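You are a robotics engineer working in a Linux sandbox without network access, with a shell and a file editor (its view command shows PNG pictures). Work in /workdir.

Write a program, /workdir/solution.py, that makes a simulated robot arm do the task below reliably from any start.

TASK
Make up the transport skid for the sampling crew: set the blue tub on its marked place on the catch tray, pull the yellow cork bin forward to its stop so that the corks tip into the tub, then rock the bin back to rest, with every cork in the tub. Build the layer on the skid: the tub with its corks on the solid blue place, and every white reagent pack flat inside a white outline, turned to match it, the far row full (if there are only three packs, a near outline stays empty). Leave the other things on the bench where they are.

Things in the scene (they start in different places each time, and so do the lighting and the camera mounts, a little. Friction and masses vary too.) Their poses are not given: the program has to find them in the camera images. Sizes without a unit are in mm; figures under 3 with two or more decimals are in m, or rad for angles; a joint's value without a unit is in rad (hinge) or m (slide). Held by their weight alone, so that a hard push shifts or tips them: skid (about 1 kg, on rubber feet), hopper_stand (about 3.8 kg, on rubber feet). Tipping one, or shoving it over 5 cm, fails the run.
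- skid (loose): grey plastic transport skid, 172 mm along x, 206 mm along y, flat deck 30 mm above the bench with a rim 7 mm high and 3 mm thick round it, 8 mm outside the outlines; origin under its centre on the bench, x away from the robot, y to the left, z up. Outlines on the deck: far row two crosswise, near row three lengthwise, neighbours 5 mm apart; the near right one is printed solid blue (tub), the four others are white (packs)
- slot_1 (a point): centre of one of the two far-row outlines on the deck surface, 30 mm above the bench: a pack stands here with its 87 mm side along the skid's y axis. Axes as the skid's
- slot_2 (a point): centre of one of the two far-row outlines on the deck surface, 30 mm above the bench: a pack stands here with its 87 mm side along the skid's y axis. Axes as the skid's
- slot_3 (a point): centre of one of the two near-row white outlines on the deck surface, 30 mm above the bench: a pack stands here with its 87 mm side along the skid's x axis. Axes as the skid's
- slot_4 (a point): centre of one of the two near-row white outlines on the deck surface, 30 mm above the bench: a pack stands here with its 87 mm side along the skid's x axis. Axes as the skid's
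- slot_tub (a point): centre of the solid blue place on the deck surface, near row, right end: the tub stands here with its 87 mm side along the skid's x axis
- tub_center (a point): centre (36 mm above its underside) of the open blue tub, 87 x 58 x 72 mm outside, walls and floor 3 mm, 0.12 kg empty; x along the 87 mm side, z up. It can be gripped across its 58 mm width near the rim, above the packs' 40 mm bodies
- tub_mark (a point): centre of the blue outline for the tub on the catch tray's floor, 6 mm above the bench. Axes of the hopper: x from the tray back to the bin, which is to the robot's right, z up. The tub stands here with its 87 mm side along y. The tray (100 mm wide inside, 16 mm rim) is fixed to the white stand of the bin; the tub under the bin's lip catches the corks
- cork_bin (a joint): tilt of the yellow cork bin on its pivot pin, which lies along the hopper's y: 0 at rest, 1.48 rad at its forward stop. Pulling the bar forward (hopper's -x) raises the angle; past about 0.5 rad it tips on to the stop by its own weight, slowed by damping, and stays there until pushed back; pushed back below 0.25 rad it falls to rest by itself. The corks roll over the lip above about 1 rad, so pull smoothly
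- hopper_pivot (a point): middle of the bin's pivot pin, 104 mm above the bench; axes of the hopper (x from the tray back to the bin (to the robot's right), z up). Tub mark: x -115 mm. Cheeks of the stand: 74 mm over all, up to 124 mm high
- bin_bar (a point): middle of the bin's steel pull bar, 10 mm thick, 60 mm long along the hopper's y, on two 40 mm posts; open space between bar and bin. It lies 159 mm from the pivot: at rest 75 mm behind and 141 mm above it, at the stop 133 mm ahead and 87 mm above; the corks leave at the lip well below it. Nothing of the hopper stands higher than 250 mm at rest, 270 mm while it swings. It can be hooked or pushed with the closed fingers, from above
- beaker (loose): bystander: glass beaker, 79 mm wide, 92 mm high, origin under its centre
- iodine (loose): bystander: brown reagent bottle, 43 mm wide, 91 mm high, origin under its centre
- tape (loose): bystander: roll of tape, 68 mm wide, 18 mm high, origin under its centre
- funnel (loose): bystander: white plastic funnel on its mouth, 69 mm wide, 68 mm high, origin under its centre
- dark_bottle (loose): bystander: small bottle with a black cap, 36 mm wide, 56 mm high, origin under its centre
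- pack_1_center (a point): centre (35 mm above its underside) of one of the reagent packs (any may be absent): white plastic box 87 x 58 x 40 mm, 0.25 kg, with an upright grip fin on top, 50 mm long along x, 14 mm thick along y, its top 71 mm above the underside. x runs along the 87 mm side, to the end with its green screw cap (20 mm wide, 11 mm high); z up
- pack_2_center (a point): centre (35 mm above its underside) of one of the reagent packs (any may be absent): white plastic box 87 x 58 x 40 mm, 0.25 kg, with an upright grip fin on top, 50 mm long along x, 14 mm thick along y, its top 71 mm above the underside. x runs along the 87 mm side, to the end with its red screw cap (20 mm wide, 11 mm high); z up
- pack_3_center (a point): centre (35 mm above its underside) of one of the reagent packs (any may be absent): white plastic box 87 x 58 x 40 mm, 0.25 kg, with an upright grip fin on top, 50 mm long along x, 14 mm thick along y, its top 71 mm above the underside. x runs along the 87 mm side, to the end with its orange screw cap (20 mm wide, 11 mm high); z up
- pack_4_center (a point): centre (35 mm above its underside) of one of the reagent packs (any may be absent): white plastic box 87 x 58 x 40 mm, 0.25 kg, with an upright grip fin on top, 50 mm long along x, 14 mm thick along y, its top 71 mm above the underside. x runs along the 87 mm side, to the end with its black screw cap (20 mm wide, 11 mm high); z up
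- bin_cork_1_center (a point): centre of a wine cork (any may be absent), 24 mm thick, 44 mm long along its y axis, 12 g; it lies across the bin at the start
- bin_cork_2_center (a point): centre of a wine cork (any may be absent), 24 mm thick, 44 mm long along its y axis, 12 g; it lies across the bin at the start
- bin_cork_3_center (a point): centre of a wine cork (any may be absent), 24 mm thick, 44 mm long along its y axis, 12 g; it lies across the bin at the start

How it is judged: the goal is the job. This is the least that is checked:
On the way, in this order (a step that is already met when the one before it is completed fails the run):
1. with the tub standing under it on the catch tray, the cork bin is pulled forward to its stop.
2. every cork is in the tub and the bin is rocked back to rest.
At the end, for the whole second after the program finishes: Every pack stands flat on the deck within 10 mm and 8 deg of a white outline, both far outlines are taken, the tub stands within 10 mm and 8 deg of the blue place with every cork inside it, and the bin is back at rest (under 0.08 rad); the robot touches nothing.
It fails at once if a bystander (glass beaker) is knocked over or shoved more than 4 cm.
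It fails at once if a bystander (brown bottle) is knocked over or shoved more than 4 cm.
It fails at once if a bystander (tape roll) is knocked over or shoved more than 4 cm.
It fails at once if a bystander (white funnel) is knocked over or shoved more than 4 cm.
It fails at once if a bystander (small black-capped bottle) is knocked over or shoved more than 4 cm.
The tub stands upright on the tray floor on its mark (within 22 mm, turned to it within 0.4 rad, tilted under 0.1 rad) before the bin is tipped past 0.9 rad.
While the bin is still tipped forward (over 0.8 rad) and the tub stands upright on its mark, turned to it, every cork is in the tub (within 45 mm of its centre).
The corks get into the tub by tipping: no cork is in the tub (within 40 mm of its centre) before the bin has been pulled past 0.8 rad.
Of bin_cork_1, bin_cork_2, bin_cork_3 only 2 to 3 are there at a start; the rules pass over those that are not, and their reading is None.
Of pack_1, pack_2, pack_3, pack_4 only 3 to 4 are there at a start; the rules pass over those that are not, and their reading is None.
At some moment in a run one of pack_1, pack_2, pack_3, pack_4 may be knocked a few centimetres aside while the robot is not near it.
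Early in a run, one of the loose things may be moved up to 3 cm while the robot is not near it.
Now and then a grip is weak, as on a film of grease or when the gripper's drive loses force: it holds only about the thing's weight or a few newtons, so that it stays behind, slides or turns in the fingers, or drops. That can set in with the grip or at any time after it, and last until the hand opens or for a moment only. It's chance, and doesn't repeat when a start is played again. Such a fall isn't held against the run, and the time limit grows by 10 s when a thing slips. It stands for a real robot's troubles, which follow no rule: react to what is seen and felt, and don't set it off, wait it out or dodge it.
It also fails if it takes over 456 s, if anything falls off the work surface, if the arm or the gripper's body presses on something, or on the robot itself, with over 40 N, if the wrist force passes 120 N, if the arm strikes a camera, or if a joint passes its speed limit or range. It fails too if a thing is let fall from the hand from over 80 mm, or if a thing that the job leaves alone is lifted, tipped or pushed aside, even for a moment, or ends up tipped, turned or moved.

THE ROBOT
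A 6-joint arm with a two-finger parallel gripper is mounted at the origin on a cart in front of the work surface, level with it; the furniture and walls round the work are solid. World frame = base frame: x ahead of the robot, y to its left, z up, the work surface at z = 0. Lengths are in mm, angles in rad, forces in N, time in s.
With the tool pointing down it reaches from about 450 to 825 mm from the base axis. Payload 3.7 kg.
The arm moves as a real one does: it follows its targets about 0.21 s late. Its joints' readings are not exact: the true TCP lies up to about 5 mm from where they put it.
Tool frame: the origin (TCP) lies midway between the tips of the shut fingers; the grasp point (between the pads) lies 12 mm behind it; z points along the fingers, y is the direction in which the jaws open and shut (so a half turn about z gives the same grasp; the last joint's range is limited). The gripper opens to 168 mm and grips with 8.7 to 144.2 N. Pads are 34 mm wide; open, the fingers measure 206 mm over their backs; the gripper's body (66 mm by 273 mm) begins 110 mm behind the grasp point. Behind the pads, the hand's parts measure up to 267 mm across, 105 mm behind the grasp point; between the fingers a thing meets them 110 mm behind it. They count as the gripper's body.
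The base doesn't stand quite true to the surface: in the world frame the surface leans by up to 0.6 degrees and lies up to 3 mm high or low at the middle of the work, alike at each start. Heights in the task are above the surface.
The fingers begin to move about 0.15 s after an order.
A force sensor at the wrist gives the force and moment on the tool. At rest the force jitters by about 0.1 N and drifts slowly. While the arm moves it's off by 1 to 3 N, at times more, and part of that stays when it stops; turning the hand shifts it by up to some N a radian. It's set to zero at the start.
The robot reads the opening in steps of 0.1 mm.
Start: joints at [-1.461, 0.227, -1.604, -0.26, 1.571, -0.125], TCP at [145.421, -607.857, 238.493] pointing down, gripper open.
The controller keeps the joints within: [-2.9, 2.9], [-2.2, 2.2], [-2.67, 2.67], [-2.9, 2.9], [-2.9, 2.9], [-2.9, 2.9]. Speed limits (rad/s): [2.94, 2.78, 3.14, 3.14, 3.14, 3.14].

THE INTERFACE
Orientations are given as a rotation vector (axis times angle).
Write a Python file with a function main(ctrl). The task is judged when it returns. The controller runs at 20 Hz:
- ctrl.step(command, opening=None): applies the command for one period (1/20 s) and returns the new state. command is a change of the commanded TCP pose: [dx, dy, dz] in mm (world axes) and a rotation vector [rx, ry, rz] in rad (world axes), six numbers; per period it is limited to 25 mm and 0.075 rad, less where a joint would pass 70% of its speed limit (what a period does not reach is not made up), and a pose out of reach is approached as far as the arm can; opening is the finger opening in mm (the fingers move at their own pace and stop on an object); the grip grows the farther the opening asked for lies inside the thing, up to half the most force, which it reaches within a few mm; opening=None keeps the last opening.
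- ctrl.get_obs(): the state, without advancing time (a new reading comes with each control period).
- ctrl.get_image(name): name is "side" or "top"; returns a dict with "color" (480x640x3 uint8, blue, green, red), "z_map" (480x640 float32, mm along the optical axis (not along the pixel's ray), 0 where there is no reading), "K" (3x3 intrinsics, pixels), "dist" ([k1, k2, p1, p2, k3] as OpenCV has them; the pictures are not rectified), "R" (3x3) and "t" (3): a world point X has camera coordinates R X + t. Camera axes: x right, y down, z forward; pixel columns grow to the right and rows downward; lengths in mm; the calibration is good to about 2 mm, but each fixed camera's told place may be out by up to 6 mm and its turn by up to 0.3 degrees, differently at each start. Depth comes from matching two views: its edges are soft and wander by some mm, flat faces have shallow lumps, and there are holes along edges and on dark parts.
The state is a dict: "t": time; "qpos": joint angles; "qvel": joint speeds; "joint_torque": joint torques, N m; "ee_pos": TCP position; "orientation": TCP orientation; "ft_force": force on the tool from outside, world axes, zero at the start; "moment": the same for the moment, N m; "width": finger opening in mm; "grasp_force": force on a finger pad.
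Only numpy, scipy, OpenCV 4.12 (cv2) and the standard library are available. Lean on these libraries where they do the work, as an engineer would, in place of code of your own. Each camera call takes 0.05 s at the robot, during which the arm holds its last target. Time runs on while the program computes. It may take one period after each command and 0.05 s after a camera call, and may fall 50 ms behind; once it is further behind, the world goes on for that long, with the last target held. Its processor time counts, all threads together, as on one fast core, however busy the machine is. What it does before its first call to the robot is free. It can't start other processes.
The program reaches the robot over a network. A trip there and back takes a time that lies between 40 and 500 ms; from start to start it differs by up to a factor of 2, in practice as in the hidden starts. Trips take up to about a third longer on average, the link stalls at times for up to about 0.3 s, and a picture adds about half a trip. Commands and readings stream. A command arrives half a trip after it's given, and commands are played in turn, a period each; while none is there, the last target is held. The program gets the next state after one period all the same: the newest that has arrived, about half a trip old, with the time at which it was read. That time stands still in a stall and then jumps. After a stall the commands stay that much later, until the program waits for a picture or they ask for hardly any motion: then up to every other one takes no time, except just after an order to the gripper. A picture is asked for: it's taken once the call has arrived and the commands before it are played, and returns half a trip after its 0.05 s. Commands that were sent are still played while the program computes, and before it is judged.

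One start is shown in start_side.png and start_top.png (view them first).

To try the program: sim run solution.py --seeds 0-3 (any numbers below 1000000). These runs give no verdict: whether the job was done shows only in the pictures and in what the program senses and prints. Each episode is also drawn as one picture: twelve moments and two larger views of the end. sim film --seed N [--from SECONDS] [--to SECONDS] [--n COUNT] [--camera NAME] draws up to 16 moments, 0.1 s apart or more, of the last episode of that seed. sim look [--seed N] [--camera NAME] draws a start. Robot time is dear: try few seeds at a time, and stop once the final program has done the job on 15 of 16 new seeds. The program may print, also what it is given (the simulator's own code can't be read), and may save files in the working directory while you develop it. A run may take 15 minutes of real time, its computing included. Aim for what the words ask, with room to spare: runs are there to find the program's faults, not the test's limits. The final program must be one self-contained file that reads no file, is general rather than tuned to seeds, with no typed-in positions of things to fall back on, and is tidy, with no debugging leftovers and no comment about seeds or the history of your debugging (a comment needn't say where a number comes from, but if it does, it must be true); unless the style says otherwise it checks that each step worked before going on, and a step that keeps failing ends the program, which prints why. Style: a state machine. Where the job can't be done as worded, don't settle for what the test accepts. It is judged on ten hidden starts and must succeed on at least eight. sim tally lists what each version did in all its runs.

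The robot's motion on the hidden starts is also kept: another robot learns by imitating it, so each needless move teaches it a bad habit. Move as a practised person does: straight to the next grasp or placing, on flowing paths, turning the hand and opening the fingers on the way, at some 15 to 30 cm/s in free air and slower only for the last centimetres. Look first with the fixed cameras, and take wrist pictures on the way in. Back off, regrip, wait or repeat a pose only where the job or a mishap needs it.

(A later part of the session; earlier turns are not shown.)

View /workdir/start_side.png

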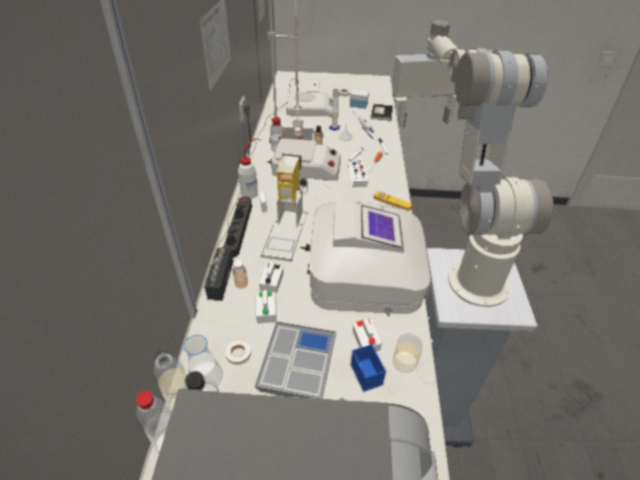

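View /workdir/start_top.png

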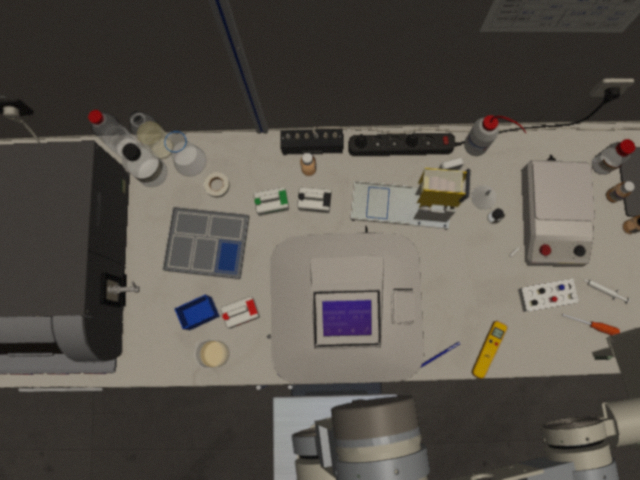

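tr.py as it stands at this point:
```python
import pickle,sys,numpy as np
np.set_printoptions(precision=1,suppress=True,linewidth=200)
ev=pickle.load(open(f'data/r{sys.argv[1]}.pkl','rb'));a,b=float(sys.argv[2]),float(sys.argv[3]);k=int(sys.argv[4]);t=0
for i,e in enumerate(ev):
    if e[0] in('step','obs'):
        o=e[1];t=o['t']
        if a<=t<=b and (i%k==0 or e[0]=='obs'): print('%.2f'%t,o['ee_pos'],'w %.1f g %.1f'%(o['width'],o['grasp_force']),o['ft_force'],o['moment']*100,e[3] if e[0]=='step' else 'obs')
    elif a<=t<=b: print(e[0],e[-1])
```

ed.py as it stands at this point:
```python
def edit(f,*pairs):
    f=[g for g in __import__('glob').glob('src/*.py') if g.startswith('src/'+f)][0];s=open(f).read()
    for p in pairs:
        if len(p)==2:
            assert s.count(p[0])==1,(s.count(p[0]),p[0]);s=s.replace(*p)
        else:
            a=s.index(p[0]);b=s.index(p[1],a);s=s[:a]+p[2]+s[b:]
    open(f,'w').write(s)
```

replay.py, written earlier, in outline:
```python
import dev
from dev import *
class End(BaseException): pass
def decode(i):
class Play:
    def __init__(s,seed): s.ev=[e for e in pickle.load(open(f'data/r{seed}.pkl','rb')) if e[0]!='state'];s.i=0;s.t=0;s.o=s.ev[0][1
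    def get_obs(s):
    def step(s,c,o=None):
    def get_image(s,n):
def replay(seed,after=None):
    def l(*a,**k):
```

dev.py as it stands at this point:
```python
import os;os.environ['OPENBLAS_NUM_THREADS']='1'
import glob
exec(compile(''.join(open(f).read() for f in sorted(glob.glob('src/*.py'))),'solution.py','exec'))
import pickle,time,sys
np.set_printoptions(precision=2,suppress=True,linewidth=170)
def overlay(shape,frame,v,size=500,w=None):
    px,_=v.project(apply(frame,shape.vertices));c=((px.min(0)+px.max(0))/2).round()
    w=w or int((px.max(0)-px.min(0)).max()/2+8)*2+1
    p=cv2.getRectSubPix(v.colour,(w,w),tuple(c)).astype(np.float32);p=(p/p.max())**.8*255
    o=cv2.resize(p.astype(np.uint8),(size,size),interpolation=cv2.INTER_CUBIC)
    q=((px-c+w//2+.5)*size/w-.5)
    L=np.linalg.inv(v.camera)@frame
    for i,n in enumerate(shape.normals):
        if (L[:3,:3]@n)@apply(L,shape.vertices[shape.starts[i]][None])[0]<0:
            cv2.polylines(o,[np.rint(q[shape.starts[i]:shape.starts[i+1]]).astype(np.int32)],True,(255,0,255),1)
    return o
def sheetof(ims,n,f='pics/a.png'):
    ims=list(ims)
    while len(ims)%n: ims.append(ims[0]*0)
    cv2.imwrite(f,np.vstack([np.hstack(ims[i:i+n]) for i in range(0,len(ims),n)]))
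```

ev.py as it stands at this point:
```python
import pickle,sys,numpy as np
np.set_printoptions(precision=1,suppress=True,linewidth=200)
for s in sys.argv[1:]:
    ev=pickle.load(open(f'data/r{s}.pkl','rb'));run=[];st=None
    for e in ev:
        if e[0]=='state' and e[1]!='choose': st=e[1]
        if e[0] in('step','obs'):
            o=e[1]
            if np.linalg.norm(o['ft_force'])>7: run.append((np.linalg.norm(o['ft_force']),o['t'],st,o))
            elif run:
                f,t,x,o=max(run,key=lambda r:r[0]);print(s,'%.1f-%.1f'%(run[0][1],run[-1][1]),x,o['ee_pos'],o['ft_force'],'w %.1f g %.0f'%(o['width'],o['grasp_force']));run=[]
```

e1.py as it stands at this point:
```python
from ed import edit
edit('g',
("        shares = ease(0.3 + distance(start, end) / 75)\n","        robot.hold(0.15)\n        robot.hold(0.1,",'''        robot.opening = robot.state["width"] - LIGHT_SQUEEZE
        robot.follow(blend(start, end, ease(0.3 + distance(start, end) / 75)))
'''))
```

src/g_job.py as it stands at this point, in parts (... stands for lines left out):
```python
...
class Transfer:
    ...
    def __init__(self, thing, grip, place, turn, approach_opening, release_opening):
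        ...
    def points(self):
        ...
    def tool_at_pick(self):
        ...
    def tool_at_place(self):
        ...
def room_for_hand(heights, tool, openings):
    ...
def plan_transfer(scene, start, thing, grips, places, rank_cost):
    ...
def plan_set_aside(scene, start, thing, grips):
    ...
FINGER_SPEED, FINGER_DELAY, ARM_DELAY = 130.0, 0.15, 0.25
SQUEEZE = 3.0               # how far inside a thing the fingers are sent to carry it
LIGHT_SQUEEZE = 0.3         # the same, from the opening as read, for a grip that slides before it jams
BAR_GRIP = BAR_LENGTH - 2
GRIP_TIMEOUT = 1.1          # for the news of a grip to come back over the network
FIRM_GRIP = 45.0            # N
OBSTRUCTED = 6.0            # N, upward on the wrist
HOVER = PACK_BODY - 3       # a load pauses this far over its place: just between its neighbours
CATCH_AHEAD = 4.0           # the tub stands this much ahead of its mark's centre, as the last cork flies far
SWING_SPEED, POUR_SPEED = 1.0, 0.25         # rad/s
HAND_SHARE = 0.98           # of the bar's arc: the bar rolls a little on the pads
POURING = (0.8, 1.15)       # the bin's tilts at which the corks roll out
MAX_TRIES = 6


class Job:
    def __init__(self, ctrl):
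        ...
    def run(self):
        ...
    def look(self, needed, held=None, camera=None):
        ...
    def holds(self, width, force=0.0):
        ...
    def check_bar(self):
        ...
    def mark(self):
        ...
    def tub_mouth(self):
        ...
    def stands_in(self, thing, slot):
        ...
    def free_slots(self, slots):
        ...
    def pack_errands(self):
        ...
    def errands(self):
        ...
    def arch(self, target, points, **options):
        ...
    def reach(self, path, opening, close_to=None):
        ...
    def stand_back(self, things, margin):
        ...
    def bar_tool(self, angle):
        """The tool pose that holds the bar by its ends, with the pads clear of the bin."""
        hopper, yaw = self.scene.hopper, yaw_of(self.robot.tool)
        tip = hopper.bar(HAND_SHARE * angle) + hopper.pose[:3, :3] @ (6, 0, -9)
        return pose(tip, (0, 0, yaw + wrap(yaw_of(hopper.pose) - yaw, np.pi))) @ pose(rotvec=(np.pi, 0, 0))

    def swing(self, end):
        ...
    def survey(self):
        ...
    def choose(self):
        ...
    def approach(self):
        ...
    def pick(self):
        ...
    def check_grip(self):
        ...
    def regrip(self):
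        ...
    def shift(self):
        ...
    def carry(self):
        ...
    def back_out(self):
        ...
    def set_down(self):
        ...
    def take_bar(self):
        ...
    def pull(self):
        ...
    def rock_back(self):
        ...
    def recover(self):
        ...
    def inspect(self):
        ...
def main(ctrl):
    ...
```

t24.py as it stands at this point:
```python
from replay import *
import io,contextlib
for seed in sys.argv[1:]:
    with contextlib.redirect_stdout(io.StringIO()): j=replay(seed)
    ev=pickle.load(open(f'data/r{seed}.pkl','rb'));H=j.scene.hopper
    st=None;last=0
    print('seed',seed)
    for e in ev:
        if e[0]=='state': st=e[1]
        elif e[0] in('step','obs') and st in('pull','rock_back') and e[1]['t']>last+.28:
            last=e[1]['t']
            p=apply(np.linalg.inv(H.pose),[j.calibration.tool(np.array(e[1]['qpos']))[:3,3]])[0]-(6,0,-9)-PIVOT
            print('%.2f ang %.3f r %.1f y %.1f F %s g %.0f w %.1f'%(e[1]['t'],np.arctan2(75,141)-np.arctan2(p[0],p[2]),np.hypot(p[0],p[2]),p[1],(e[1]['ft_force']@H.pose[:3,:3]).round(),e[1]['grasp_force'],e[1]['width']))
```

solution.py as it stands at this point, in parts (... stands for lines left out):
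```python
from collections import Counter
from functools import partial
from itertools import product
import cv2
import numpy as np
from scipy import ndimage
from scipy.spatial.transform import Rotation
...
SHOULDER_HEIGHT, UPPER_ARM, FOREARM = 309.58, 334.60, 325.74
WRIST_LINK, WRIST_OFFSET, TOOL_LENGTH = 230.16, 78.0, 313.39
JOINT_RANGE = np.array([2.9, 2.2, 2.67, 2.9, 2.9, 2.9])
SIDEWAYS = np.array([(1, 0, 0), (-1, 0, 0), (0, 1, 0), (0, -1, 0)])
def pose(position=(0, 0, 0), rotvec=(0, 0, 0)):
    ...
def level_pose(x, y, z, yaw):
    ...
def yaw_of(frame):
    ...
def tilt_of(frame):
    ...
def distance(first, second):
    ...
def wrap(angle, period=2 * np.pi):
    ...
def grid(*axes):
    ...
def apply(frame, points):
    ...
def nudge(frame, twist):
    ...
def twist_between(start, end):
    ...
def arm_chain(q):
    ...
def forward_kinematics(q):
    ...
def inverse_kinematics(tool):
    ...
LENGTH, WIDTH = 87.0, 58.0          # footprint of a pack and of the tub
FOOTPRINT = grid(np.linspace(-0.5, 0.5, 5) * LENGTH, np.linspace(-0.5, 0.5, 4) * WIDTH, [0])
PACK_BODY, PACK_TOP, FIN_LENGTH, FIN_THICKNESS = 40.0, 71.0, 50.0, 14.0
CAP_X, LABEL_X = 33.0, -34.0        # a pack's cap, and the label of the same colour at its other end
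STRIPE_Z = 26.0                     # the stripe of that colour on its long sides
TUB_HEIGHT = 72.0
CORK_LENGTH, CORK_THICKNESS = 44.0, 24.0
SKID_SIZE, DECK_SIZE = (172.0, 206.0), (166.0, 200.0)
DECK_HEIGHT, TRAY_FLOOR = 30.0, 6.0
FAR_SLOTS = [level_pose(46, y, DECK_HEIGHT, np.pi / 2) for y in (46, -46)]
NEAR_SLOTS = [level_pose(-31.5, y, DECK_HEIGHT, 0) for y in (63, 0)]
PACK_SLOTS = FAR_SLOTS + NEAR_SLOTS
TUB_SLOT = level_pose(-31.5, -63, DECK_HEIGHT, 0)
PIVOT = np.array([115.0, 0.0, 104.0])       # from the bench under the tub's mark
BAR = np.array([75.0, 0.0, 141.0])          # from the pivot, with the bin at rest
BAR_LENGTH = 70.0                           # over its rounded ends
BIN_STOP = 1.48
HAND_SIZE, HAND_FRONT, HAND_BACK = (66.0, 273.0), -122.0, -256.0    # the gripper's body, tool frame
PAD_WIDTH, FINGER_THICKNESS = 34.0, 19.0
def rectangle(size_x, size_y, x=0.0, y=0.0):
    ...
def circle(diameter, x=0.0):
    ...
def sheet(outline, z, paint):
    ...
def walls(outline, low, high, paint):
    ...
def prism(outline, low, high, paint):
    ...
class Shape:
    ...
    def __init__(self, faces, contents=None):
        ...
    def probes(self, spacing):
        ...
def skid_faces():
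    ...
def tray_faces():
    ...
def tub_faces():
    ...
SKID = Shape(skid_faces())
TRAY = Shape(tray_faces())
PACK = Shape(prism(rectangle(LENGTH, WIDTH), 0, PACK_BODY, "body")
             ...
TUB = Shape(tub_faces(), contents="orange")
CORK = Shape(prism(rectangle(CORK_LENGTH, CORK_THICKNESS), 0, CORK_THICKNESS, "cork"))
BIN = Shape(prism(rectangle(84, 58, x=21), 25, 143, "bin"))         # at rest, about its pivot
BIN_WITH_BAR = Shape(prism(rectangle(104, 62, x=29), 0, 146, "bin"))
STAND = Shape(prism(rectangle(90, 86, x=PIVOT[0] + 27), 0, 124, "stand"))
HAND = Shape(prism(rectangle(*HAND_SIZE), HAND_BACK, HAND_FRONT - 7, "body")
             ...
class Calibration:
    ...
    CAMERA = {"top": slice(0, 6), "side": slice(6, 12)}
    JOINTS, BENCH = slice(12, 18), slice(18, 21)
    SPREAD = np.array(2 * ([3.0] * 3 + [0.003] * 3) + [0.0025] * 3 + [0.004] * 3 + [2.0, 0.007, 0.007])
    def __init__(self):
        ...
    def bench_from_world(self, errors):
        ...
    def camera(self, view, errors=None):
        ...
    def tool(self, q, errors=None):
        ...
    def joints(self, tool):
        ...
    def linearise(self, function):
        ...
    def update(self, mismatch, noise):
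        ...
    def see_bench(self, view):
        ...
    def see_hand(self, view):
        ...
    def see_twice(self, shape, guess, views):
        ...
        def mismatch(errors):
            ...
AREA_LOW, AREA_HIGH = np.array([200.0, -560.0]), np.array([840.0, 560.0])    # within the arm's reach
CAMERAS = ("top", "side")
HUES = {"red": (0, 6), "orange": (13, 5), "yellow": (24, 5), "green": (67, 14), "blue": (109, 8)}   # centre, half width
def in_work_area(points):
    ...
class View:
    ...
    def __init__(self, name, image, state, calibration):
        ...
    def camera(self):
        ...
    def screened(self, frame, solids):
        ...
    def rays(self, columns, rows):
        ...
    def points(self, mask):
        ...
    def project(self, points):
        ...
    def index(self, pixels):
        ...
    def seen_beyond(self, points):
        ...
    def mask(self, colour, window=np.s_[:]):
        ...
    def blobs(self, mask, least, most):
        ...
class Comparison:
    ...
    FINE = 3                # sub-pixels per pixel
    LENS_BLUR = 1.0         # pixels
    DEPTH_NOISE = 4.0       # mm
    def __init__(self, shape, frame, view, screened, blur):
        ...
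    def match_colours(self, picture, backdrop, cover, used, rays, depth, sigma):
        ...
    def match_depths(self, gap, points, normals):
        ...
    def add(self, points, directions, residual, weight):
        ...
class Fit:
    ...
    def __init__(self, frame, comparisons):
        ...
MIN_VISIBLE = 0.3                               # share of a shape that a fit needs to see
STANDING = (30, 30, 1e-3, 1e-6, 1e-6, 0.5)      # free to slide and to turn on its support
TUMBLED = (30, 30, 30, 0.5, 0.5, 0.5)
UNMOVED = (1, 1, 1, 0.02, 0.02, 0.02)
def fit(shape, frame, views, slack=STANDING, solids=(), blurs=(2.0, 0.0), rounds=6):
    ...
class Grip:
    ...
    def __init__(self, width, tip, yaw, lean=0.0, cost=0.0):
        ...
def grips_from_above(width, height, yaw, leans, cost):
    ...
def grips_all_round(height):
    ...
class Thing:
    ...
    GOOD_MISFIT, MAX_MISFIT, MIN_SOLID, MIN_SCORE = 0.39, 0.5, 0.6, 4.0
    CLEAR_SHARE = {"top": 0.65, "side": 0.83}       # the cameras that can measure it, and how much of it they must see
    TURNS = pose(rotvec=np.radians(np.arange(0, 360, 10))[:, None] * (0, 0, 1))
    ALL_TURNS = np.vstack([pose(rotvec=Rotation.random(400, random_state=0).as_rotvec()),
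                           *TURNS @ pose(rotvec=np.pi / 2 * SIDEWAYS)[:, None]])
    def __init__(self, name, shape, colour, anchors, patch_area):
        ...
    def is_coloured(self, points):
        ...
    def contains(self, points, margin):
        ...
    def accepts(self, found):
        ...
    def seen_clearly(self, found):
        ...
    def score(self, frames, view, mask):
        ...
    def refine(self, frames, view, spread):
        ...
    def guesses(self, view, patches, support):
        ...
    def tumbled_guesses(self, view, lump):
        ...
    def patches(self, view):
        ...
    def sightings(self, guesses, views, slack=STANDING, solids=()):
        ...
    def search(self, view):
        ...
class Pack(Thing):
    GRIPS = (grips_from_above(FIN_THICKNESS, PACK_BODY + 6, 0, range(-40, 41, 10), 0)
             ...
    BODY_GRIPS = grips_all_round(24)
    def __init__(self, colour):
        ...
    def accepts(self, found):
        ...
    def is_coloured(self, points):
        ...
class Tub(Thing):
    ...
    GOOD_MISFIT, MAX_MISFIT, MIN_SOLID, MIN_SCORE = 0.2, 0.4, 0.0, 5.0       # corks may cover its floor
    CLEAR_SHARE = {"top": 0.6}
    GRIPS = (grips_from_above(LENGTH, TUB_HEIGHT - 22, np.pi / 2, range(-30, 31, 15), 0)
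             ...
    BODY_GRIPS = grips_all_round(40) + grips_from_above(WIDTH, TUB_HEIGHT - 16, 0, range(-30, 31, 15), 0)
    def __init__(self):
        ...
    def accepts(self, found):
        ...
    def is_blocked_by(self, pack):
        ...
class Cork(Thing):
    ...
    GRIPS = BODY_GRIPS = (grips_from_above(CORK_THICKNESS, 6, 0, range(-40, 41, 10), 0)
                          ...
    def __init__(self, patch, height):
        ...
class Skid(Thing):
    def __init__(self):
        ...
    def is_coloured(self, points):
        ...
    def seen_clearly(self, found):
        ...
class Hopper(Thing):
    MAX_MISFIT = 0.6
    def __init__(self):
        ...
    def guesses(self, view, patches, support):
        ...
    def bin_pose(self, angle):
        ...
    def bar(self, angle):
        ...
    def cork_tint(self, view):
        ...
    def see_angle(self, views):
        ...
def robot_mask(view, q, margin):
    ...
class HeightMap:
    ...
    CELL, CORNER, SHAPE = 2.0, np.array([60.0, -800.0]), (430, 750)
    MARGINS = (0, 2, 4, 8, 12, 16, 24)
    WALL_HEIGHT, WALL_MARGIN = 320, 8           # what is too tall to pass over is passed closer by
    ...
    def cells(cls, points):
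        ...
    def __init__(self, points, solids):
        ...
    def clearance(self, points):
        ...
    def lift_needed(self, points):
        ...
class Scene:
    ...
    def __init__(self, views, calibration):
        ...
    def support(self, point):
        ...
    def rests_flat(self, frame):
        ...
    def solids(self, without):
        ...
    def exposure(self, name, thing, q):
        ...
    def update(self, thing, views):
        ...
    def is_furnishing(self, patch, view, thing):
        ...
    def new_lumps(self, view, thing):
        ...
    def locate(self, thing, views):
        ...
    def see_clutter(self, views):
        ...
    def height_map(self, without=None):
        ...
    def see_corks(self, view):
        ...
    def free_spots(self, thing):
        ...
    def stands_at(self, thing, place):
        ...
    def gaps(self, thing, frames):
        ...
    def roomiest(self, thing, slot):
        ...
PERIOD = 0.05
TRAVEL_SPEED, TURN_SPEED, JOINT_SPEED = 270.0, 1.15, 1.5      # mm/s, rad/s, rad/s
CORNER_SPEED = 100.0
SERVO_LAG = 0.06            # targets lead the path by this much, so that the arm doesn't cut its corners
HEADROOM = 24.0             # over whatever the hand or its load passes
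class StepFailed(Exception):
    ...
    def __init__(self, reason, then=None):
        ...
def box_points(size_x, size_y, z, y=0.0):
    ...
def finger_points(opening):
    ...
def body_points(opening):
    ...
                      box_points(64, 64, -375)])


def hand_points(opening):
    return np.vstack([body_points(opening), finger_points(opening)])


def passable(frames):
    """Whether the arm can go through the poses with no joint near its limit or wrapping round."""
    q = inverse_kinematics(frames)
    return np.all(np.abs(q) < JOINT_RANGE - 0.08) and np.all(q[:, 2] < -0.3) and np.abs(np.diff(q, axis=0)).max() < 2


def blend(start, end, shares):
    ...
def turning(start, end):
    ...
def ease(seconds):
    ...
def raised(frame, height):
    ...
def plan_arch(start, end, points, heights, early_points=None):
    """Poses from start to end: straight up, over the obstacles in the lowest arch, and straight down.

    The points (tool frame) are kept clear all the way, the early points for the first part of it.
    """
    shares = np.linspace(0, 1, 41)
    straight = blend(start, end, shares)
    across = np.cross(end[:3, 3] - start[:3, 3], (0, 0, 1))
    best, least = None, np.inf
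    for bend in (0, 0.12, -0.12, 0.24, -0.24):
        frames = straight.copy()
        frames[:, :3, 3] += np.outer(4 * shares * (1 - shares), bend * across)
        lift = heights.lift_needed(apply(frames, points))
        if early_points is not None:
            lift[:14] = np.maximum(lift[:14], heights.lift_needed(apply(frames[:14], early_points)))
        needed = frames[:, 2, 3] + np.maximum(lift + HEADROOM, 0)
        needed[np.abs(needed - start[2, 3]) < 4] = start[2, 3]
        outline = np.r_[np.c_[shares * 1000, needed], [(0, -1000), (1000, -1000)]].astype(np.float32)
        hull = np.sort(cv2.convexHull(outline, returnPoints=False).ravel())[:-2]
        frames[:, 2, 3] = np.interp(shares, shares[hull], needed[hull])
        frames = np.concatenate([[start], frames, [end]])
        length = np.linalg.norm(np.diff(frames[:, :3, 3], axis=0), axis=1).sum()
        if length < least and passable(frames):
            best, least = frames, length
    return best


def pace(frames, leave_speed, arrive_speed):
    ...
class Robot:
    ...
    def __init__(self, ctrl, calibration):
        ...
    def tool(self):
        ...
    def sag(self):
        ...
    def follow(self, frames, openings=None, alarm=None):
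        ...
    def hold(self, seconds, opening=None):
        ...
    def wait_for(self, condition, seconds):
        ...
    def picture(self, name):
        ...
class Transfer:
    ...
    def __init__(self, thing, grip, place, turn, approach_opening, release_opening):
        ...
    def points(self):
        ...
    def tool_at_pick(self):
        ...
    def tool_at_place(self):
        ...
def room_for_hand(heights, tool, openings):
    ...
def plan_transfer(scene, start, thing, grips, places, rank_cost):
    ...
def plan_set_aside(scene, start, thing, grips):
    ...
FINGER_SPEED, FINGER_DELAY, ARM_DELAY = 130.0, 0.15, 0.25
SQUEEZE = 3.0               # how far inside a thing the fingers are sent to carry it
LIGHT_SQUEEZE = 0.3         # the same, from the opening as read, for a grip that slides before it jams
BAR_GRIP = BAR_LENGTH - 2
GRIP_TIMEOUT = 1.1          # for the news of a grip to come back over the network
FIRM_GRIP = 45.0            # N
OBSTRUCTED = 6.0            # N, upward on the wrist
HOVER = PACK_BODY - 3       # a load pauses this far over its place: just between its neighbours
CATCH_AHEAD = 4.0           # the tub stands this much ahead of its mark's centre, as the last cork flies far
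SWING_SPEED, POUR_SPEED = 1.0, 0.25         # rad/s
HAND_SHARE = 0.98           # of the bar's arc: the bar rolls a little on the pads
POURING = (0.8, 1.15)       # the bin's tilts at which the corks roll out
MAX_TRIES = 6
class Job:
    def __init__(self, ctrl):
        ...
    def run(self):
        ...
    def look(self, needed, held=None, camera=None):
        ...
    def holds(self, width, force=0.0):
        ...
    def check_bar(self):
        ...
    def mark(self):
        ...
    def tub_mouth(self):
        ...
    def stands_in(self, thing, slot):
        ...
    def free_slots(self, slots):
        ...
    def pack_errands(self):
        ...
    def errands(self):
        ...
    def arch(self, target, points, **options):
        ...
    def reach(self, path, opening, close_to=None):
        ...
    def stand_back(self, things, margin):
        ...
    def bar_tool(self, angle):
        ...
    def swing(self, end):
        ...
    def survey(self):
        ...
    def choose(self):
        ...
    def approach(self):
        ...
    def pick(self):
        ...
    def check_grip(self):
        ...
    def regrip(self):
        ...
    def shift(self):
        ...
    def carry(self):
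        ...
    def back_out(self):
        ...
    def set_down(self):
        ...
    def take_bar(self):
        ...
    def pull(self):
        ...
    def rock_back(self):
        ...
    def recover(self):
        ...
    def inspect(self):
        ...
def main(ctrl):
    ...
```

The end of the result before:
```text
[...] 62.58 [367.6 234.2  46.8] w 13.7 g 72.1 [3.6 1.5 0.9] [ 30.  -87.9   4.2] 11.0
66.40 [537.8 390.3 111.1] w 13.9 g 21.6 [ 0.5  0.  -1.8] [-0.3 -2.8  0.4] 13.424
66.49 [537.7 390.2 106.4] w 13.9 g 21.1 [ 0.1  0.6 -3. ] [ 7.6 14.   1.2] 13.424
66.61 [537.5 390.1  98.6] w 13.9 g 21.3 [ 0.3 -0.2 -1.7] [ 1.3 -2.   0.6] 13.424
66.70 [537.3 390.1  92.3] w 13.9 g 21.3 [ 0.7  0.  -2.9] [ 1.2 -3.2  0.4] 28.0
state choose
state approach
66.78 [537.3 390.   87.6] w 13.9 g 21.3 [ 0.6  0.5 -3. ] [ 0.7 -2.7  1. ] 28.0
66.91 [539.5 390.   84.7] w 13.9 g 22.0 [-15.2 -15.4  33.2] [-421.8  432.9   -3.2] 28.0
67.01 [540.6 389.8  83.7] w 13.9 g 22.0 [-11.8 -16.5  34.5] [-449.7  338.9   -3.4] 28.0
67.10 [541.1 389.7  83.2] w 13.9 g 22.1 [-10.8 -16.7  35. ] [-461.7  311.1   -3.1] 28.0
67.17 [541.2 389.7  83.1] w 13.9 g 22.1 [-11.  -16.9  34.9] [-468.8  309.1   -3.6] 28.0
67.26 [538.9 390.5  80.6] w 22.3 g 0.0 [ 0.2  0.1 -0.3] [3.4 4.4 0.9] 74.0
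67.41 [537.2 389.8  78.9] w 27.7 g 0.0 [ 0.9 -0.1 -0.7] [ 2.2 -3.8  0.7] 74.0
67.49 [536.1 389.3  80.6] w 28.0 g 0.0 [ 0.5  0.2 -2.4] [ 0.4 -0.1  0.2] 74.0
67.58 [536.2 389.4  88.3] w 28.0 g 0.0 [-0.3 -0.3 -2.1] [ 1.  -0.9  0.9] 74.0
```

```bash
cd /workdir && python3 tr.py 94 62.6 66.5 3; python3 replay.py 94 green | cut -c1-220
```

```text
62.72 [365.1 233.1  48.4] w 13.7 g 72.1 [ 0.8  0.4 -4.3] [0.4 3.8 1.2] 11.0
62.87 [365.7 233.3  60.1] w 13.7 g 72.1 [ 1.6  0.7 -2.9] [ 4.7 -7.6  2.1] 11.0
63.03 [367.  233.8  79.1] w 13.7 g 72.1 [ 1.1  0.2 -2.5] [ 3.  -4.1  1.9] 11.0
63.18 [368.7 234.4  95.4] w 13.7 g 72.1 [ 0.5  0.1 -2.2] [-0.3  4.6  1.4] 11.0
63.33 [375.9 237.  107.9] w 13.7 g 72.1 [-0.2 -1.3 -1.7] [-5.4 15.3  2.5] 11.0
63.45 [387.5 241.5 114.2] w 13.7 g 72.1 [-0.7 -1.1 -2.6] [-1.3 11.1  3. ] 11.0
63.62 [412.3 252.1 119.8] w 13.7 g 72.1 [ 0.3 -0.2 -2.4] [-4.1 -1.4  1.4] 11.0
63.77 [435.5 265.  124.4] w 13.7 g 72.1 [ 1.6 -0.7 -3.1] [-2.3 -5.7  1.8] 11.0
63.94 [459.9 282.6 130.3] w 13.7 g 72.1 [ 2.1 -1.2 -1.5] [-2.4 -6.9  2.4] 11.0
64.08 [477.8 298.8 135.1] w 13.7 g 72.1 [-0.2 -0.  -2.7] [-3.3 -7.   0.8] 11.0
64.22 [496.  319.1 140.5] w 13.7 g 72.1 [ 0.4 -0.9 -3.2] [-3.3 -6.8  0.5] 11.0
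64.39 [513.8 344.1 146.4] w 13.7 g 72.1 [ 2.4 -0.1 -3.7] [ 1.9 -7.5  0.3] 11.0
64.53 [525.9 365.2 149.8] w 13.7 g 72.1 [ 2.   0.5 -1. ] [  9.9 -11.6   0.4] 11.0
64.67 [533.4 380.6 148. ] w 13.7 g 72.1 [ 2.   0.8 -0.7] [ 22.2 -18.9  -0. ] 11.0
64.84 [536.2 387.7 137.6] w 13.7 g 72.1 [ 0.5  0.2 -3.7] [ 6.2 -0.7  0.2] 11.0
64.96 [537.7 389.2 129.6] w 13.7 g 72.1 [ 1.2  0.2 -2.9] [ 4.3 -7.1  0.3] 11.0
65.12 [537.4 389.4 119.6] w 13.7 g 72.1 [ 0.6 -0.3 -3.3] [ 0.9 -3.1  0.3] 11.0
img top
65.69 [537.5 390.1 115.5] w 13.7 g 72.1 [ 0.6 -0.1 -2.4] [ 1.4 -3.1  1.4] obs
state set_down
65.85 [537.5 390.1 115.3] w 13.7 g 72.1 [ 0.7 -0.1 -2.6] [ 1.1 -1.9  0.6] 13.424
66.00 [537.4 390.1 115.3] w 13.7 g 72.1 [ 0.8 -0.1 -2.7] [ 1.4 -2.3  0.8] 13.424
66.15 [537.5 390.1 115.2] w 13.7 g 72.1 [ 0.8 -0.3 -2.5] [ 1.  -2.3  0.3] 13.424
66.26 [537.6 390.2 114.7] w 13.9 g 21.7 [ 0.9 -0.2 -2.2] [ 0.6 -3.   0.2] 13.424
66.46 [537.8 390.3 108.4] w 13.9 g 21.6 [ 1.  -0.3 -1. ] [ 1.4 -2.   1.3] 13.424
4.0 taking the tub to the tray ['top'] ski* 558.2 320.6 -8.8 | hop* 669.2 -125.7 -101.9 | tub* 523.3 -322.1 -90.3 | gre* 367.3 230.3 74.1 | red* 658.5 59.5 94.7 | ora* 666.1 158.8 100.0 | bla* 367.2 345.7 105.0
11.1 taking the tub to the tray ['side'] ski* 558.5 322.1 -8.8 | hop? 669.2 -125.7 -101.9 | tub? 670.0 -121.7 -11.9 | gre* 367.4 232.9 74.6 | red* 658.5 59.5 94.7 | ora* 665.7 160.4 100.9 | bla* 366.3 348.0 104.2
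15.9 tipping the bin ['top'] ski* 559.2 321.9 -8.8 | hop? 669.2 -125.7 -101.9 | tub* 669.1 -120.9 -11.8 | gre* 368.2 231.7 74.0 | red* 659.4 60.6 94.8 | ora* 667.0 159.9 100.0 | bla* 368.1 347.0 105.0
20.6 tipping the bin ['side'] ski* 558.8 322.4 -8.8 | hop? 669.2 -125.7 -101.9 | tub? 669.1 -120.9 -11.8 | gre* 367.6 233.3 74.5 | red* 659.4 60.6 94.8 | ora* 665.9 160.6 100.7 | bla* 366.5 348.4 104.1
23.6 tipping the bin ['top'] ski* 559.3 321.9 -8.8 | hop? 669.2 -125.7 -101.9 | tub* 669.1 -121.0 -11.6 | gre* 368.2 231.7 74.1 | red* 659.6 60.5 94.7 | ora* 667.2 159.8 100.0 | bla* 368.1 347.0 105.0
27.1 taking the red pack to the skid ['side'] ski* 558.6 322.8 -8.8 | hop? 669.2 -125.7 -101.9 | tub? 669.1 -121.0 -11.6 | gre* 367.5 233.7 74.4 | red* 659.6 60.5 94.7 | ora* 665.8 161.1 100.9 | bla* 366.4 348.8 104.1
32.4 taking the red pack to the skid ['top'] ski? 558.6 322.8 -8.8 | hop? 669.2 -125.7 -101.9 | tub* 668.9 -120.8 -11.7 | gre? 367.5 233.7 74.4 | red? 611.1 361.2 81.2 | ora* 667.0 160.1 100.0 | bla* 368.1 347.6 105.3
36.2 taking the orange pack to the skid ['side'] ski* 558.7 322.9 -8.8 | hop? 669.2 -125.7 -101.9 | tub? 668.9 -120.8 -11.7 | gre* 367.4 233.9 74.7 | red* 610.2 361.7 82.4 | ora* 665.7 161.5 100.6 | bla* 366.5 349.0 104.
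41.0 taking the orange pack to the skid ['top'] ski? 558.7 322.9 -8.8 | hop? 669.2 -125.7 -101.9 | tub* 669.0 -121.0 -11.7 | gre? 367.4 233.9 74.7 | red? 610.2 361.7 82.4 | ora? 597.1 270.4 81.2 | bla* 368.3 347.7 105.0
Trouble with taking the orange pack to the skid: its place is obstructed.
44.4 taking the orange pack to the skid ['top'] ski* 559.7 321.9 -8.9 | hop? 669.2 -125.7 -101.9 | tub* 669.1 -120.9 -11.7 | gre* 368.4 231.9 74.0 | red* 611.2 359.8 81.3 | ora? 680.0 180.0 60.0 | bla* 368.5 347.3 105.0
52.0 taking the orange pack to the skid ['side', 'top'] ski* 559.1 322.9 -8.8 | hop? 669.2 -125.7 -101.9 | tub* 669.2 -120.9 -11.7 | gre* 367.9 234.0 74.5 | red* 610.5 361.6 82.5 | ora! 680.0 180.0 60.0 | bla* 366.8 349.
55.8 taking the orange pack to the skid ['side'] ski* 559.1 322.9 -8.8 | hop? 669.2 -125.7 -101.9 | tub* 669.2 -120.9 -11.7 | gre* 368.0 234.3 74.8 | red* 610.7 361.5 82.6 | ora* 597.0 268.5 82.0 | bla* 366.9 349.2 104.2
59.7 taking the green pack to the skid ['side'] ski* 559.2 323.0 -8.9 | hop? 669.2 -125.7 -101.9 | tub* 669.2 -120.9 -11.7 | gre* 366.0 234.0 75.0 | red* 610.7 361.4 82.6 | ora* 597.0 268.5 82.0 | bla* 367.0 349.2 104.2
65.7 taking the green pack to the skid ['top'] ski? 559.2 323.0 -8.9 | hop? 669.2 -125.7 -101.9 | tub* 669.1 -120.9 -11.7 | gre? 536.3 390.3 -8.9 | red? 610.7 361.4 82.6 | ora* 597.5 267.3 80.8 | bla? 367.0 349.2 104.2
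69.8 taking the black pack to the skid ['side'] ski? 559.2 323.0 -8.9 | hop? 669.2 -125.7 -101.9 | tub* 669.1 -120.9 -11.7 | gre* 534.7 390.1 -8.4 | red* 610.7 361.3 82.8 | ora* 597.5 267.3 80.8 | bla* 367.0 349.1 104.3
75.2 taking the black pack to the skid ['top'] ski? 559.2 323.0 -8.9 | hop? 669.2 -125.7 -101.9 | tub* 669.0 -121.1 -11.7 | gre? 534.7 390.1 -8.4 | red? 610.7 361.3 82.8 | ora? 597.5 267.3 80.8 | bla? 528.1 327.9 171.1
84.2 taking the tub to the skid ['top'] ski? 559.2 323.0 -8.9 | hop* 670.3 -125.0 -102.0 | tub? 518.4 265.6 -8.9 | gre? 534.7 390.1 -8.4 | red? 610.7 361.3 82.8 | ora? 597.5 267.3 80.8 | bla? 528.1 327.9 171.1
87.8 checking the layer ['top'] ski? 559.2 323.0 -8.9 | hop* 670.2 -124.9 -102.0 | tub* 519.3 265.1 -9.2 | gre* 535.3 389.0 -8.3 | red* 611.1 359.6 81.1 | ora* 597.4 267.0 80.8 | bla* 528.5 326.8 172.3
The skid is made up.
```

```bash
cd /workdir && python3 tr.py 94 66.1 66.95 1; cat > t29.py <<'E'
import pickle,sys,numpy as np
np.set_printoptions(precision=1,suppress=True,linewidth=200)
for s in sys.argv[1:]:
    o=[e[1] for e in pickle.load(open(f'data/r{s}.pkl','rb')) if e[0]=='step']
    g=np.array([x['grasp_force']>1 for x in o]);a=np.flatnonzero(g[1:]&~g[:-1])+1;b=np.flatnonzero(~g[1:]&g[:-1])
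    for i,j in zip(a,b):
        if j-i>40 and abs(o[j]['width']-69)>3:
            k=max(range(j-15,j+1),key=lambda k:o[k]['ft_force'][2])
            print(s,'w%.0f'%o[j]['width'],'pick',o[i+6]['ee_pos'],'Fz %.0f'%o[i+6]['ft_force'][2],'place',o[k]['ee_pos'],'Fz %.0f'%o[k]['ft_force'][2],'end z %.1f'%min(x['ee_pos'][2] for x in o[j:j+8]))
E
python3 t29.py 4 94 6 8 9 10 11
```

```text
66.10 [537.4 390.1 115.2] w 13.7 g 72.1 [ 0.7 -0.2 -2.5] [ 0.8 -1.1  0.6] 13.424
66.15 [537.5 390.1 115.2] w 13.7 g 72.1 [ 0.8 -0.3 -2.5] [ 1.  -2.3  0.3] 13.424
66.20 [537.5 390.1 115.1] w 13.9 g 40.8 [ 0.6 -0.1 -2.4] [ 2.1  0.8 -0.1] 13.424
66.22 [537.6 390.1 115. ] w 13.9 g 22.6 [ 0.8 -0.3 -2.2] [-0.5 -2.2  0.9] 13.424
66.26 [537.6 390.2 114.7] w 13.9 g 21.7 [ 0.9 -0.2 -2.2] [ 0.6 -3.   0.2] 13.424
66.34 [537.7 390.2 113.1] w 13.9 g 21.7 [ 0.4  0.1 -2. ] [ 1.8 -1.4  0.3] 13.424
66.40 [537.8 390.3 111.1] w 13.9 g 21.6 [ 0.5  0.  -1.8] [-0.3 -2.8  0.4] 13.424
66.46 [537.8 390.3 108.4] w 13.9 g 21.6 [ 1.  -0.3 -1. ] [ 1.4 -2.   1.3] 13.424
66.49 [537.7 390.2 106.4] w 13.9 g 21.1 [ 0.1  0.6 -3. ] [ 7.6 14.   1.2] 13.424
66.54 [537.6 390.2 103.2] w 13.9 g 21.3 [ 0.1  0.4 -2. ] [ 1.3 -2.2  1.1] 13.424
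66.61 [537.5 390.1  98.6] w 13.9 g 21.3 [ 0.3 -0.2 -1.7] [ 1.3 -2.   0.6] 13.424
66.66 [537.4 390.1  95.2] w 13.9 g 21.3 [ 0.6 -0.4 -2.8] [ 0.8 -3.3  0.5] 13.424
66.70 [537.3 390.1  92.3] w 13.9 g 21.3 [ 0.7  0.  -2.9] [ 1.2 -3.2  0.4] 28.0
66.74 [537.3 390.   89.6] w 13.9 g 21.3 [ 0.5  0.5 -2.7] [ 1.5 -3.   0.8] 28.0
state choose
state approach
66.78 [537.3 390.   87.6] w 13.9 g 21.3 [ 0.6  0.5 -3. ] [ 0.7 -2.7  1. ] 28.0
66.85 [538.5 390.1  85.4] w 13.9 g 22.0 [-16.7 -13.4  31.1] [-368.4  481.1   -3.2] 28.0
66.91 [539.5 390.   84.7] w 13.9 g 22.0 [-15.2 -15.4  33.2] [-421.8  432.9   -3.2] 28.0
66.95 [540.  389.9  84.3] w 13.9 g 22.0 [-13.2 -15.9  33.7] [-436.6  386.4   -3.6] 28.0
4 w87 pick [ 523.5 -322.3   49.8] Fz 9 place [ 672.5 -114.3   57.8] Fz 4 end z 57.8
4 w14 pick [661.   60.4  54.3] Fz 7 place [612.6 361.5 117.2] Fz -2 end z 86.5
4 w14 pick [667.1 161.5  47.1] Fz 1 place [598.3 270.3 107.4] Fz -2 end z 78.6
4 w14 pick [369.4 234.7  46.6] Fz 11 place [537.4 390.1  79.3] Fz 21 end z 78.5
4 w14 pick [368.2 350.1  46.7] Fz 10 place [528.4 328.   78.2] Fz 5 end z 78.3
4 w87 pick [ 671.5 -121.2   56.1] Fz 5 place [519.3 265.9 110.9] Fz -0 end z 81.9
94 w87 pick [ 523.3 -322.3   49.4] Fz 8 place [ 670.8 -122.3   90.5] Fz 0 end z 58.1
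94 w14 pick [661.1  60.1  54.4] Fz 6 place [612.6 361.3 117.3] Fz -2 end z 87.4
94 w14 pick [667.2 161.4  47.2] Fz 1 place [701.5 179.5  74.3] Fz -2 end z 48.0
94 w14 pick [701.3 179.5  47.1] Fz 6 place [598.9 270.  110.1] Fz -3 end z 79.1
94 w14 pick [367.8 234.3  46.8] Fz 15 place [541.1 389.7  83.2] Fz 35 end z 78.9
94 w14 pick [368.6 350.1  46.8] Fz 11 place [529.4 328.  102.6] Fz -2 end z 78.9
94 w87 pick [ 670.8 -122.    56. ] Fz 5 place [519.9 265.7 109.5] Fz -1 end z 82.7
6 w87 pick [ 526.9 -330.8   49.2] Fz 7 place [ 674.2 -114.4   57.2] Fz 4 end z 57.0
6 w14 pick [667.7  45.8  53.3] Fz 7 place [600.9 361.2 120. ] Fz -1 end z 85.1
6 w14 pick [682.7 164.6  46.6] Fz 3 place [595.2 268.9 101.4] Fz -1 end z 77.6
6 w14 pick [357.9 238.   46. ] Fz 10 place [523.5 382.3  78.6] Fz 14 end z 78.0
6 w14 pick [373.  391.6  46.2] Fz 6 place [521.  319.  110.4] Fz -1 end z 77.4
6 w87 pick [ 674.6 -114.5   55.6] Fz 6 place [517.7 256.6 114.4] Fz -1 end z 81.3
8 w14 pick [367.5 343.7  47.6] Fz 12 place [590.1 385.4 110.8] Fz -1 end z 79.2
8 w87 pick [361.  234.6  56.9] Fz 14 place [ 673.  -119.    64.5] Fz 10 end z 63.9
8 w14 pick [653.5  42.   56.1] Fz 5 place [597.7 291.5 112.5] Fz -2 end z 88.3
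8 w14 pick [689.8 205.1  46.3] Fz 7 place [515.8 332.  102.5] Fz -1 end z 78.2
8 w87 pick [ 673.3 -121.    55.5] Fz 6 place [522.  269.3 112.1] Fz -0 end z 82.0
9 w50 pick [ 520.3 -322.9   52.4] Fz 6 place [599.1 370.1 122.1] Fz -2 end z 87.7
9 w14 pick [374.6 246.4  45.7] Fz 3 place [607.9 275.7  78.2] Fz 0 end z 78.3
9 w87 pick [371.1 344.2  56.5] Fz 11 place [ 654.  -106.1   63.4] Fz 12 end z 62.9
9 w14 pick [618.5  61.2  55.4] Fz 5 place [518.7 376.2 116.6] Fz -2 end z 88.8
9 w14 pick [656.3 160.3  46.3] Fz 6 place [525.5 312.7 110.2] Fz -1 end z 78.6
9 w87 pick [ 654.4 -105.1   61. ] Fz 7 place [532.5 250.6 121.1] Fz -1 end z 88.1
10 w14 pick [355.4 237.5  46.2] Fz 4 place [595.5 375.3 112.6] Fz -1 end z 78.6
10 w87 pick [370.  347.5  51. ] Fz 10 place [ 669.9 -127.    91.8] Fz -0 end z 58.2
10 w14 pick [651.4  28.2  56.6] Fz 5 place [595.3 284.6 118.8] Fz -1 end z 88.9
10 w14 pick [659.4 167.2  46.3] Fz 1 place [517.5 330.8 110.2] Fz -2 end z 78.3
10 w87 pick [ 668.9 -126.6   56.2] Fz 6 place [517.7 267.9 112.1] Fz -1 end z 82.4
11 w14 pick [683.3 161.3  47.3] Fz 7 place [596.9 360.5 112.1] Fz -1 end z 79.5
11 w87 pick [667.3  15.6  50.8] Fz 7 place [ 665.3 -105.4   88.2] Fz -0 end z 58.5
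11 w14 pick [367.8 237.8  45.5] Fz 6 place [580.8 268.4 104.6] Fz -1 end z 78.1
11 w14 pick [401.5 354.8  45.3] Fz 3 place [511.8 327.7  79.3] Fz 22 end z 77.7
11 w87 pick [ 664.4 -106.2   56.3] Fz 6 place [501.1 265.9 103. ] Fz -0 end z 81.9
```

```bash
cd /workdir && python3 - <<'E'
from ed import edit
s=open('src/g_job.py').read()
if 'HAND_SHARE = 0.98 ' in s: edit('g',("HAND_SHARE = 0.98  ","HAND_SHARE = 0.985 "))
E
grep -n "HAND_SHARE" src/g_job.py; cat > inject.py <<'E'

# ---------------- dev only: lay a pack on its side on the deck, to try the righting
_pick=Job.pick;_laid=[]
def pick(self):
    tr=self.transfer;sc=self.scene
    if tr.thing in sc.packs and not _laid:
        rests=pose(rotvec=[(1.25,0,0),(-1.25,0,0)]);rests[:,2,3]=-apply(rests,PACK.vertices)[...,2].min(axis=1)
        spots=[sc.skid.pose@level_pose(x,0,30,a) for x in(0,-25) for a in(1.57,1.2,1.9,0,.5)]
        t=plan_transfer(sc,self.robot.tool,tr.thing,tr.thing.BODY_GRIPS,[partial(np.matmul,s,r) for s in spots for r in rests],.1) if all(p.pose[2,3]<8 for p in sc.packs) else None
        print('   LAY',bool(t))
        if t: self.transfer=t;_laid.append(1)
    return _pick(self)
Job.pick=pick
E
cat > t30.py <<'E'
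from replay import *
import dev
exec(open('inject.py').read().replace("if t: self.transfer=t;_laid.append(1)","raise SystemExit"),dev.__dict__)
for s in (4,5,6,7,8,10,11): print(s,end='');replay(s)
E
python3 t30.py
```

```text
100:HAND_SHARE = 0.985          # of the bar's arc: the bar rolls a little on the pads
254:        tip = hopper.bar(HAND_SHARE * angle) + hopper.pose[:3, :3] @ (6, 0, -9)
4   LAY False
5   LAY False
6   LAY False
7   LAY False
8   LAY False
10   LAY False
11   LAY True
```

```bash
cd /workdir && ./goi.sh 11; python3 ev.py 911
```

```text
seed 11: stopped at 9.57 s: the arm or the gripper's body pressed on something with over 40 N (arm forearm on touch_analyser_c5) (9.57 s, 0.58 s of it while the program computed)
  peaks (forces smoothed over 0.04 s; joint_speed as a share of its limit): {'wrist_N': 8.11, 'joint_speed': 0.38}
  printed:
    6.8 taking the red pack to the skid at [681.8 163.3  -0. ] yaw 113 tilt 0 grip w14 cost 0.0 open 74/28
       LAY True
    65, in pick
        self.reach(self.arch(transfer.tool_at_pick(), hand_points(opening)), opening, transfer.grip.width - SQUEEZE)
        ~~~~~~~~~~^^^^^^^^^^^^^^^^^^^^^^^^^^^^^^^^^^^^^^^^^^^^^^^^^^^^^^^^^^^^^^^^^^^^^^^^^^^^^^^^^^^^^^^^^^^^^^^^^^
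      File "/workdir/devrun.py", line 1454, in reach
        robot.follow(frames, openings)
        ~~~~~~~~~~~~^^^^^^^^^^^^^^^^^^
      File "/workdir/devrun.py", line 1200, in follow
        self.state, self.q = self.ctrl.step(command, self.opening), joints[index + 1]
                             ~~~~~~~~~~~~~~^^^^^^^^^^^^^^^^^^^^^^^
      File "/workdir/devrun.py", line 1723, in step
        def step(s,cmd,opening=None): o=s.c.step(cmd,opening);s.ev.append(('step',o,np.array(cmd),opening));s.t=o['t'];s.o=o;return o
                                        ~~~~~~~~^^^^^^^^^^^^^
    Over: ended
    
       END green pack [-31.5 -63. ] [-127.2  -51.1  -30. ] 78.7 deg False
       END red pack [ 46. -46.] [119.7 -89.  -30. ] 32.5 deg False
       END black pack [-31.5   0. ] [-148.6   -7.1  -30. ] 82.7 deg False
       END tub [ 46. -46.] [ 123.5 -218.6  -30. ] 15.1 deg False
       peaks 
    t=9.3 pictures tss LOG data/run_538397.pkl
    Exception ignored in: <_io.TextIOWrapper mode='rw' encoding='UTF-8'>
    Traceback (most recent call last):
    BrokenPipeError: [Errno 32] Broken pipe
seed 11 drawn, picture: /workdir/pics/film_34_11.png
1 run
```

```bash
cd /workdir && cat > e1.py <<'E'
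from ed import edit
edit('f',
("def passable(frames):",'''def arm_points(q):
    """The undersides of the forearm, the fourth joint and the wrist link, for a stack of joint angles."""
    chain = arm_chain(q)
    below = np.vstack([(0, 0, -1), SIDEWAYS * 0.75 - (0, 0, 0.75), SIDEWAYS])
    return np.vstack([(np.linspace(chain[:, link], chain[:, link + 1], 5)[..., None, :] + radius * below).reshape(-1, 3)
                      for link, radius in ((1, 55), (2, 72), (3, 42))])


def passable(frames):'''),
("        if length < least and passable(frames):\n","        if length < least and passable(frames) and heights.lift_needed(arm_points(inverse_kinematics(frames))) < -10:\n"))
E
python3 e1.py; cat > t31.py <<'E'
from replay import *
import io,contextlib
for seed in sys.argv[1:]:
    b=io.StringIO()
    with contextlib.redirect_stdout(b): j=replay(seed)
    o=[e[1] for e in pickle.load(open(f'data/r{seed}.pkl','rb')) if e[0]=='step'];H=j.scene.height_map()
    L=[H.lift_needed(arm_points(np.array([x['qpos']]))) for x in o];k=np.argmax(L)
    print(seed,'worst %.0f'%L[k],o[k]['t'],o[k]['ee_pos'],arm_chain(np.array(o[k]['qpos']))[2:].round().tolist(),b.getvalue().split('\n')[-2:])
E
python3 t31.py 911 4 5 6 7 8 9 10 11
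```

```text
911 worst 8 9.3333 [683.4  161.54 105.31] [[342.0, 20.0, 272.0], [338.0, 98.0, 272.0], [541.0, 110.0, 380.0]] ['Trouble with taking the red pack to the skid: the fingers did not close on it.', '']
4 worst -73 38.2833 [667.07 161.45  47.07] [[447.0, 54.0, 359.0], [438.0, 131.0, 359.0], [666.0, 158.0, 360.0]] ['The skid is made up.', '']
5 worst -77 78.5083 [ 664.   -124.29   54.52] [[420.0, -133.0, 368.0], [444.0, -58.0, 368.0], [663.0, -128.0, 368.0]] ['The skid is made up.', '']
6 worst -74 29.4 [667.68  45.77  53.28] [[434.0, -23.0, 367.0], [438.0, 55.0, 367.0], [667.0, 43.0, 367.0]] ['The skid is made up.', '']
7 worst -75 8.9167 [674.06  36.18  52.9 ] [[438.0, -29.0, 366.0], [443.0, 49.0, 366.0], [673.0, 33.0, 366.0]] ['The skid is made up.', '']
8 worst -75 40.675 [655.03  41.23  55.73] [[428.0, 10.0, 367.0], [426.0, 88.0, 367.0], [656.0, 93.0, 365.0]] ['The skid is made up.', '']
9 worst -71 58.3833 [656.31 160.32  46.33] [[437.0, 52.0, 360.0], [428.0, 130.0, 360.0], [656.0, 157.0, 360.0]] ['The skid is made up.', '']
10 worst -73 56.5417 [659.37 167.21  46.33] [[441.0, 58.0, 359.0], [430.0, 135.0, 359.0], [659.0, 165.0, 360.0]] ['The skid is made up.', '']
11 worst -71 23.0167 [667.3   15.59  50.8 ] [[429.0, -41.0, 363.0], [436.0, 37.0, 363.0], [665.0, 15.0, 364.0]] ['The skid is made up.', '']
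```

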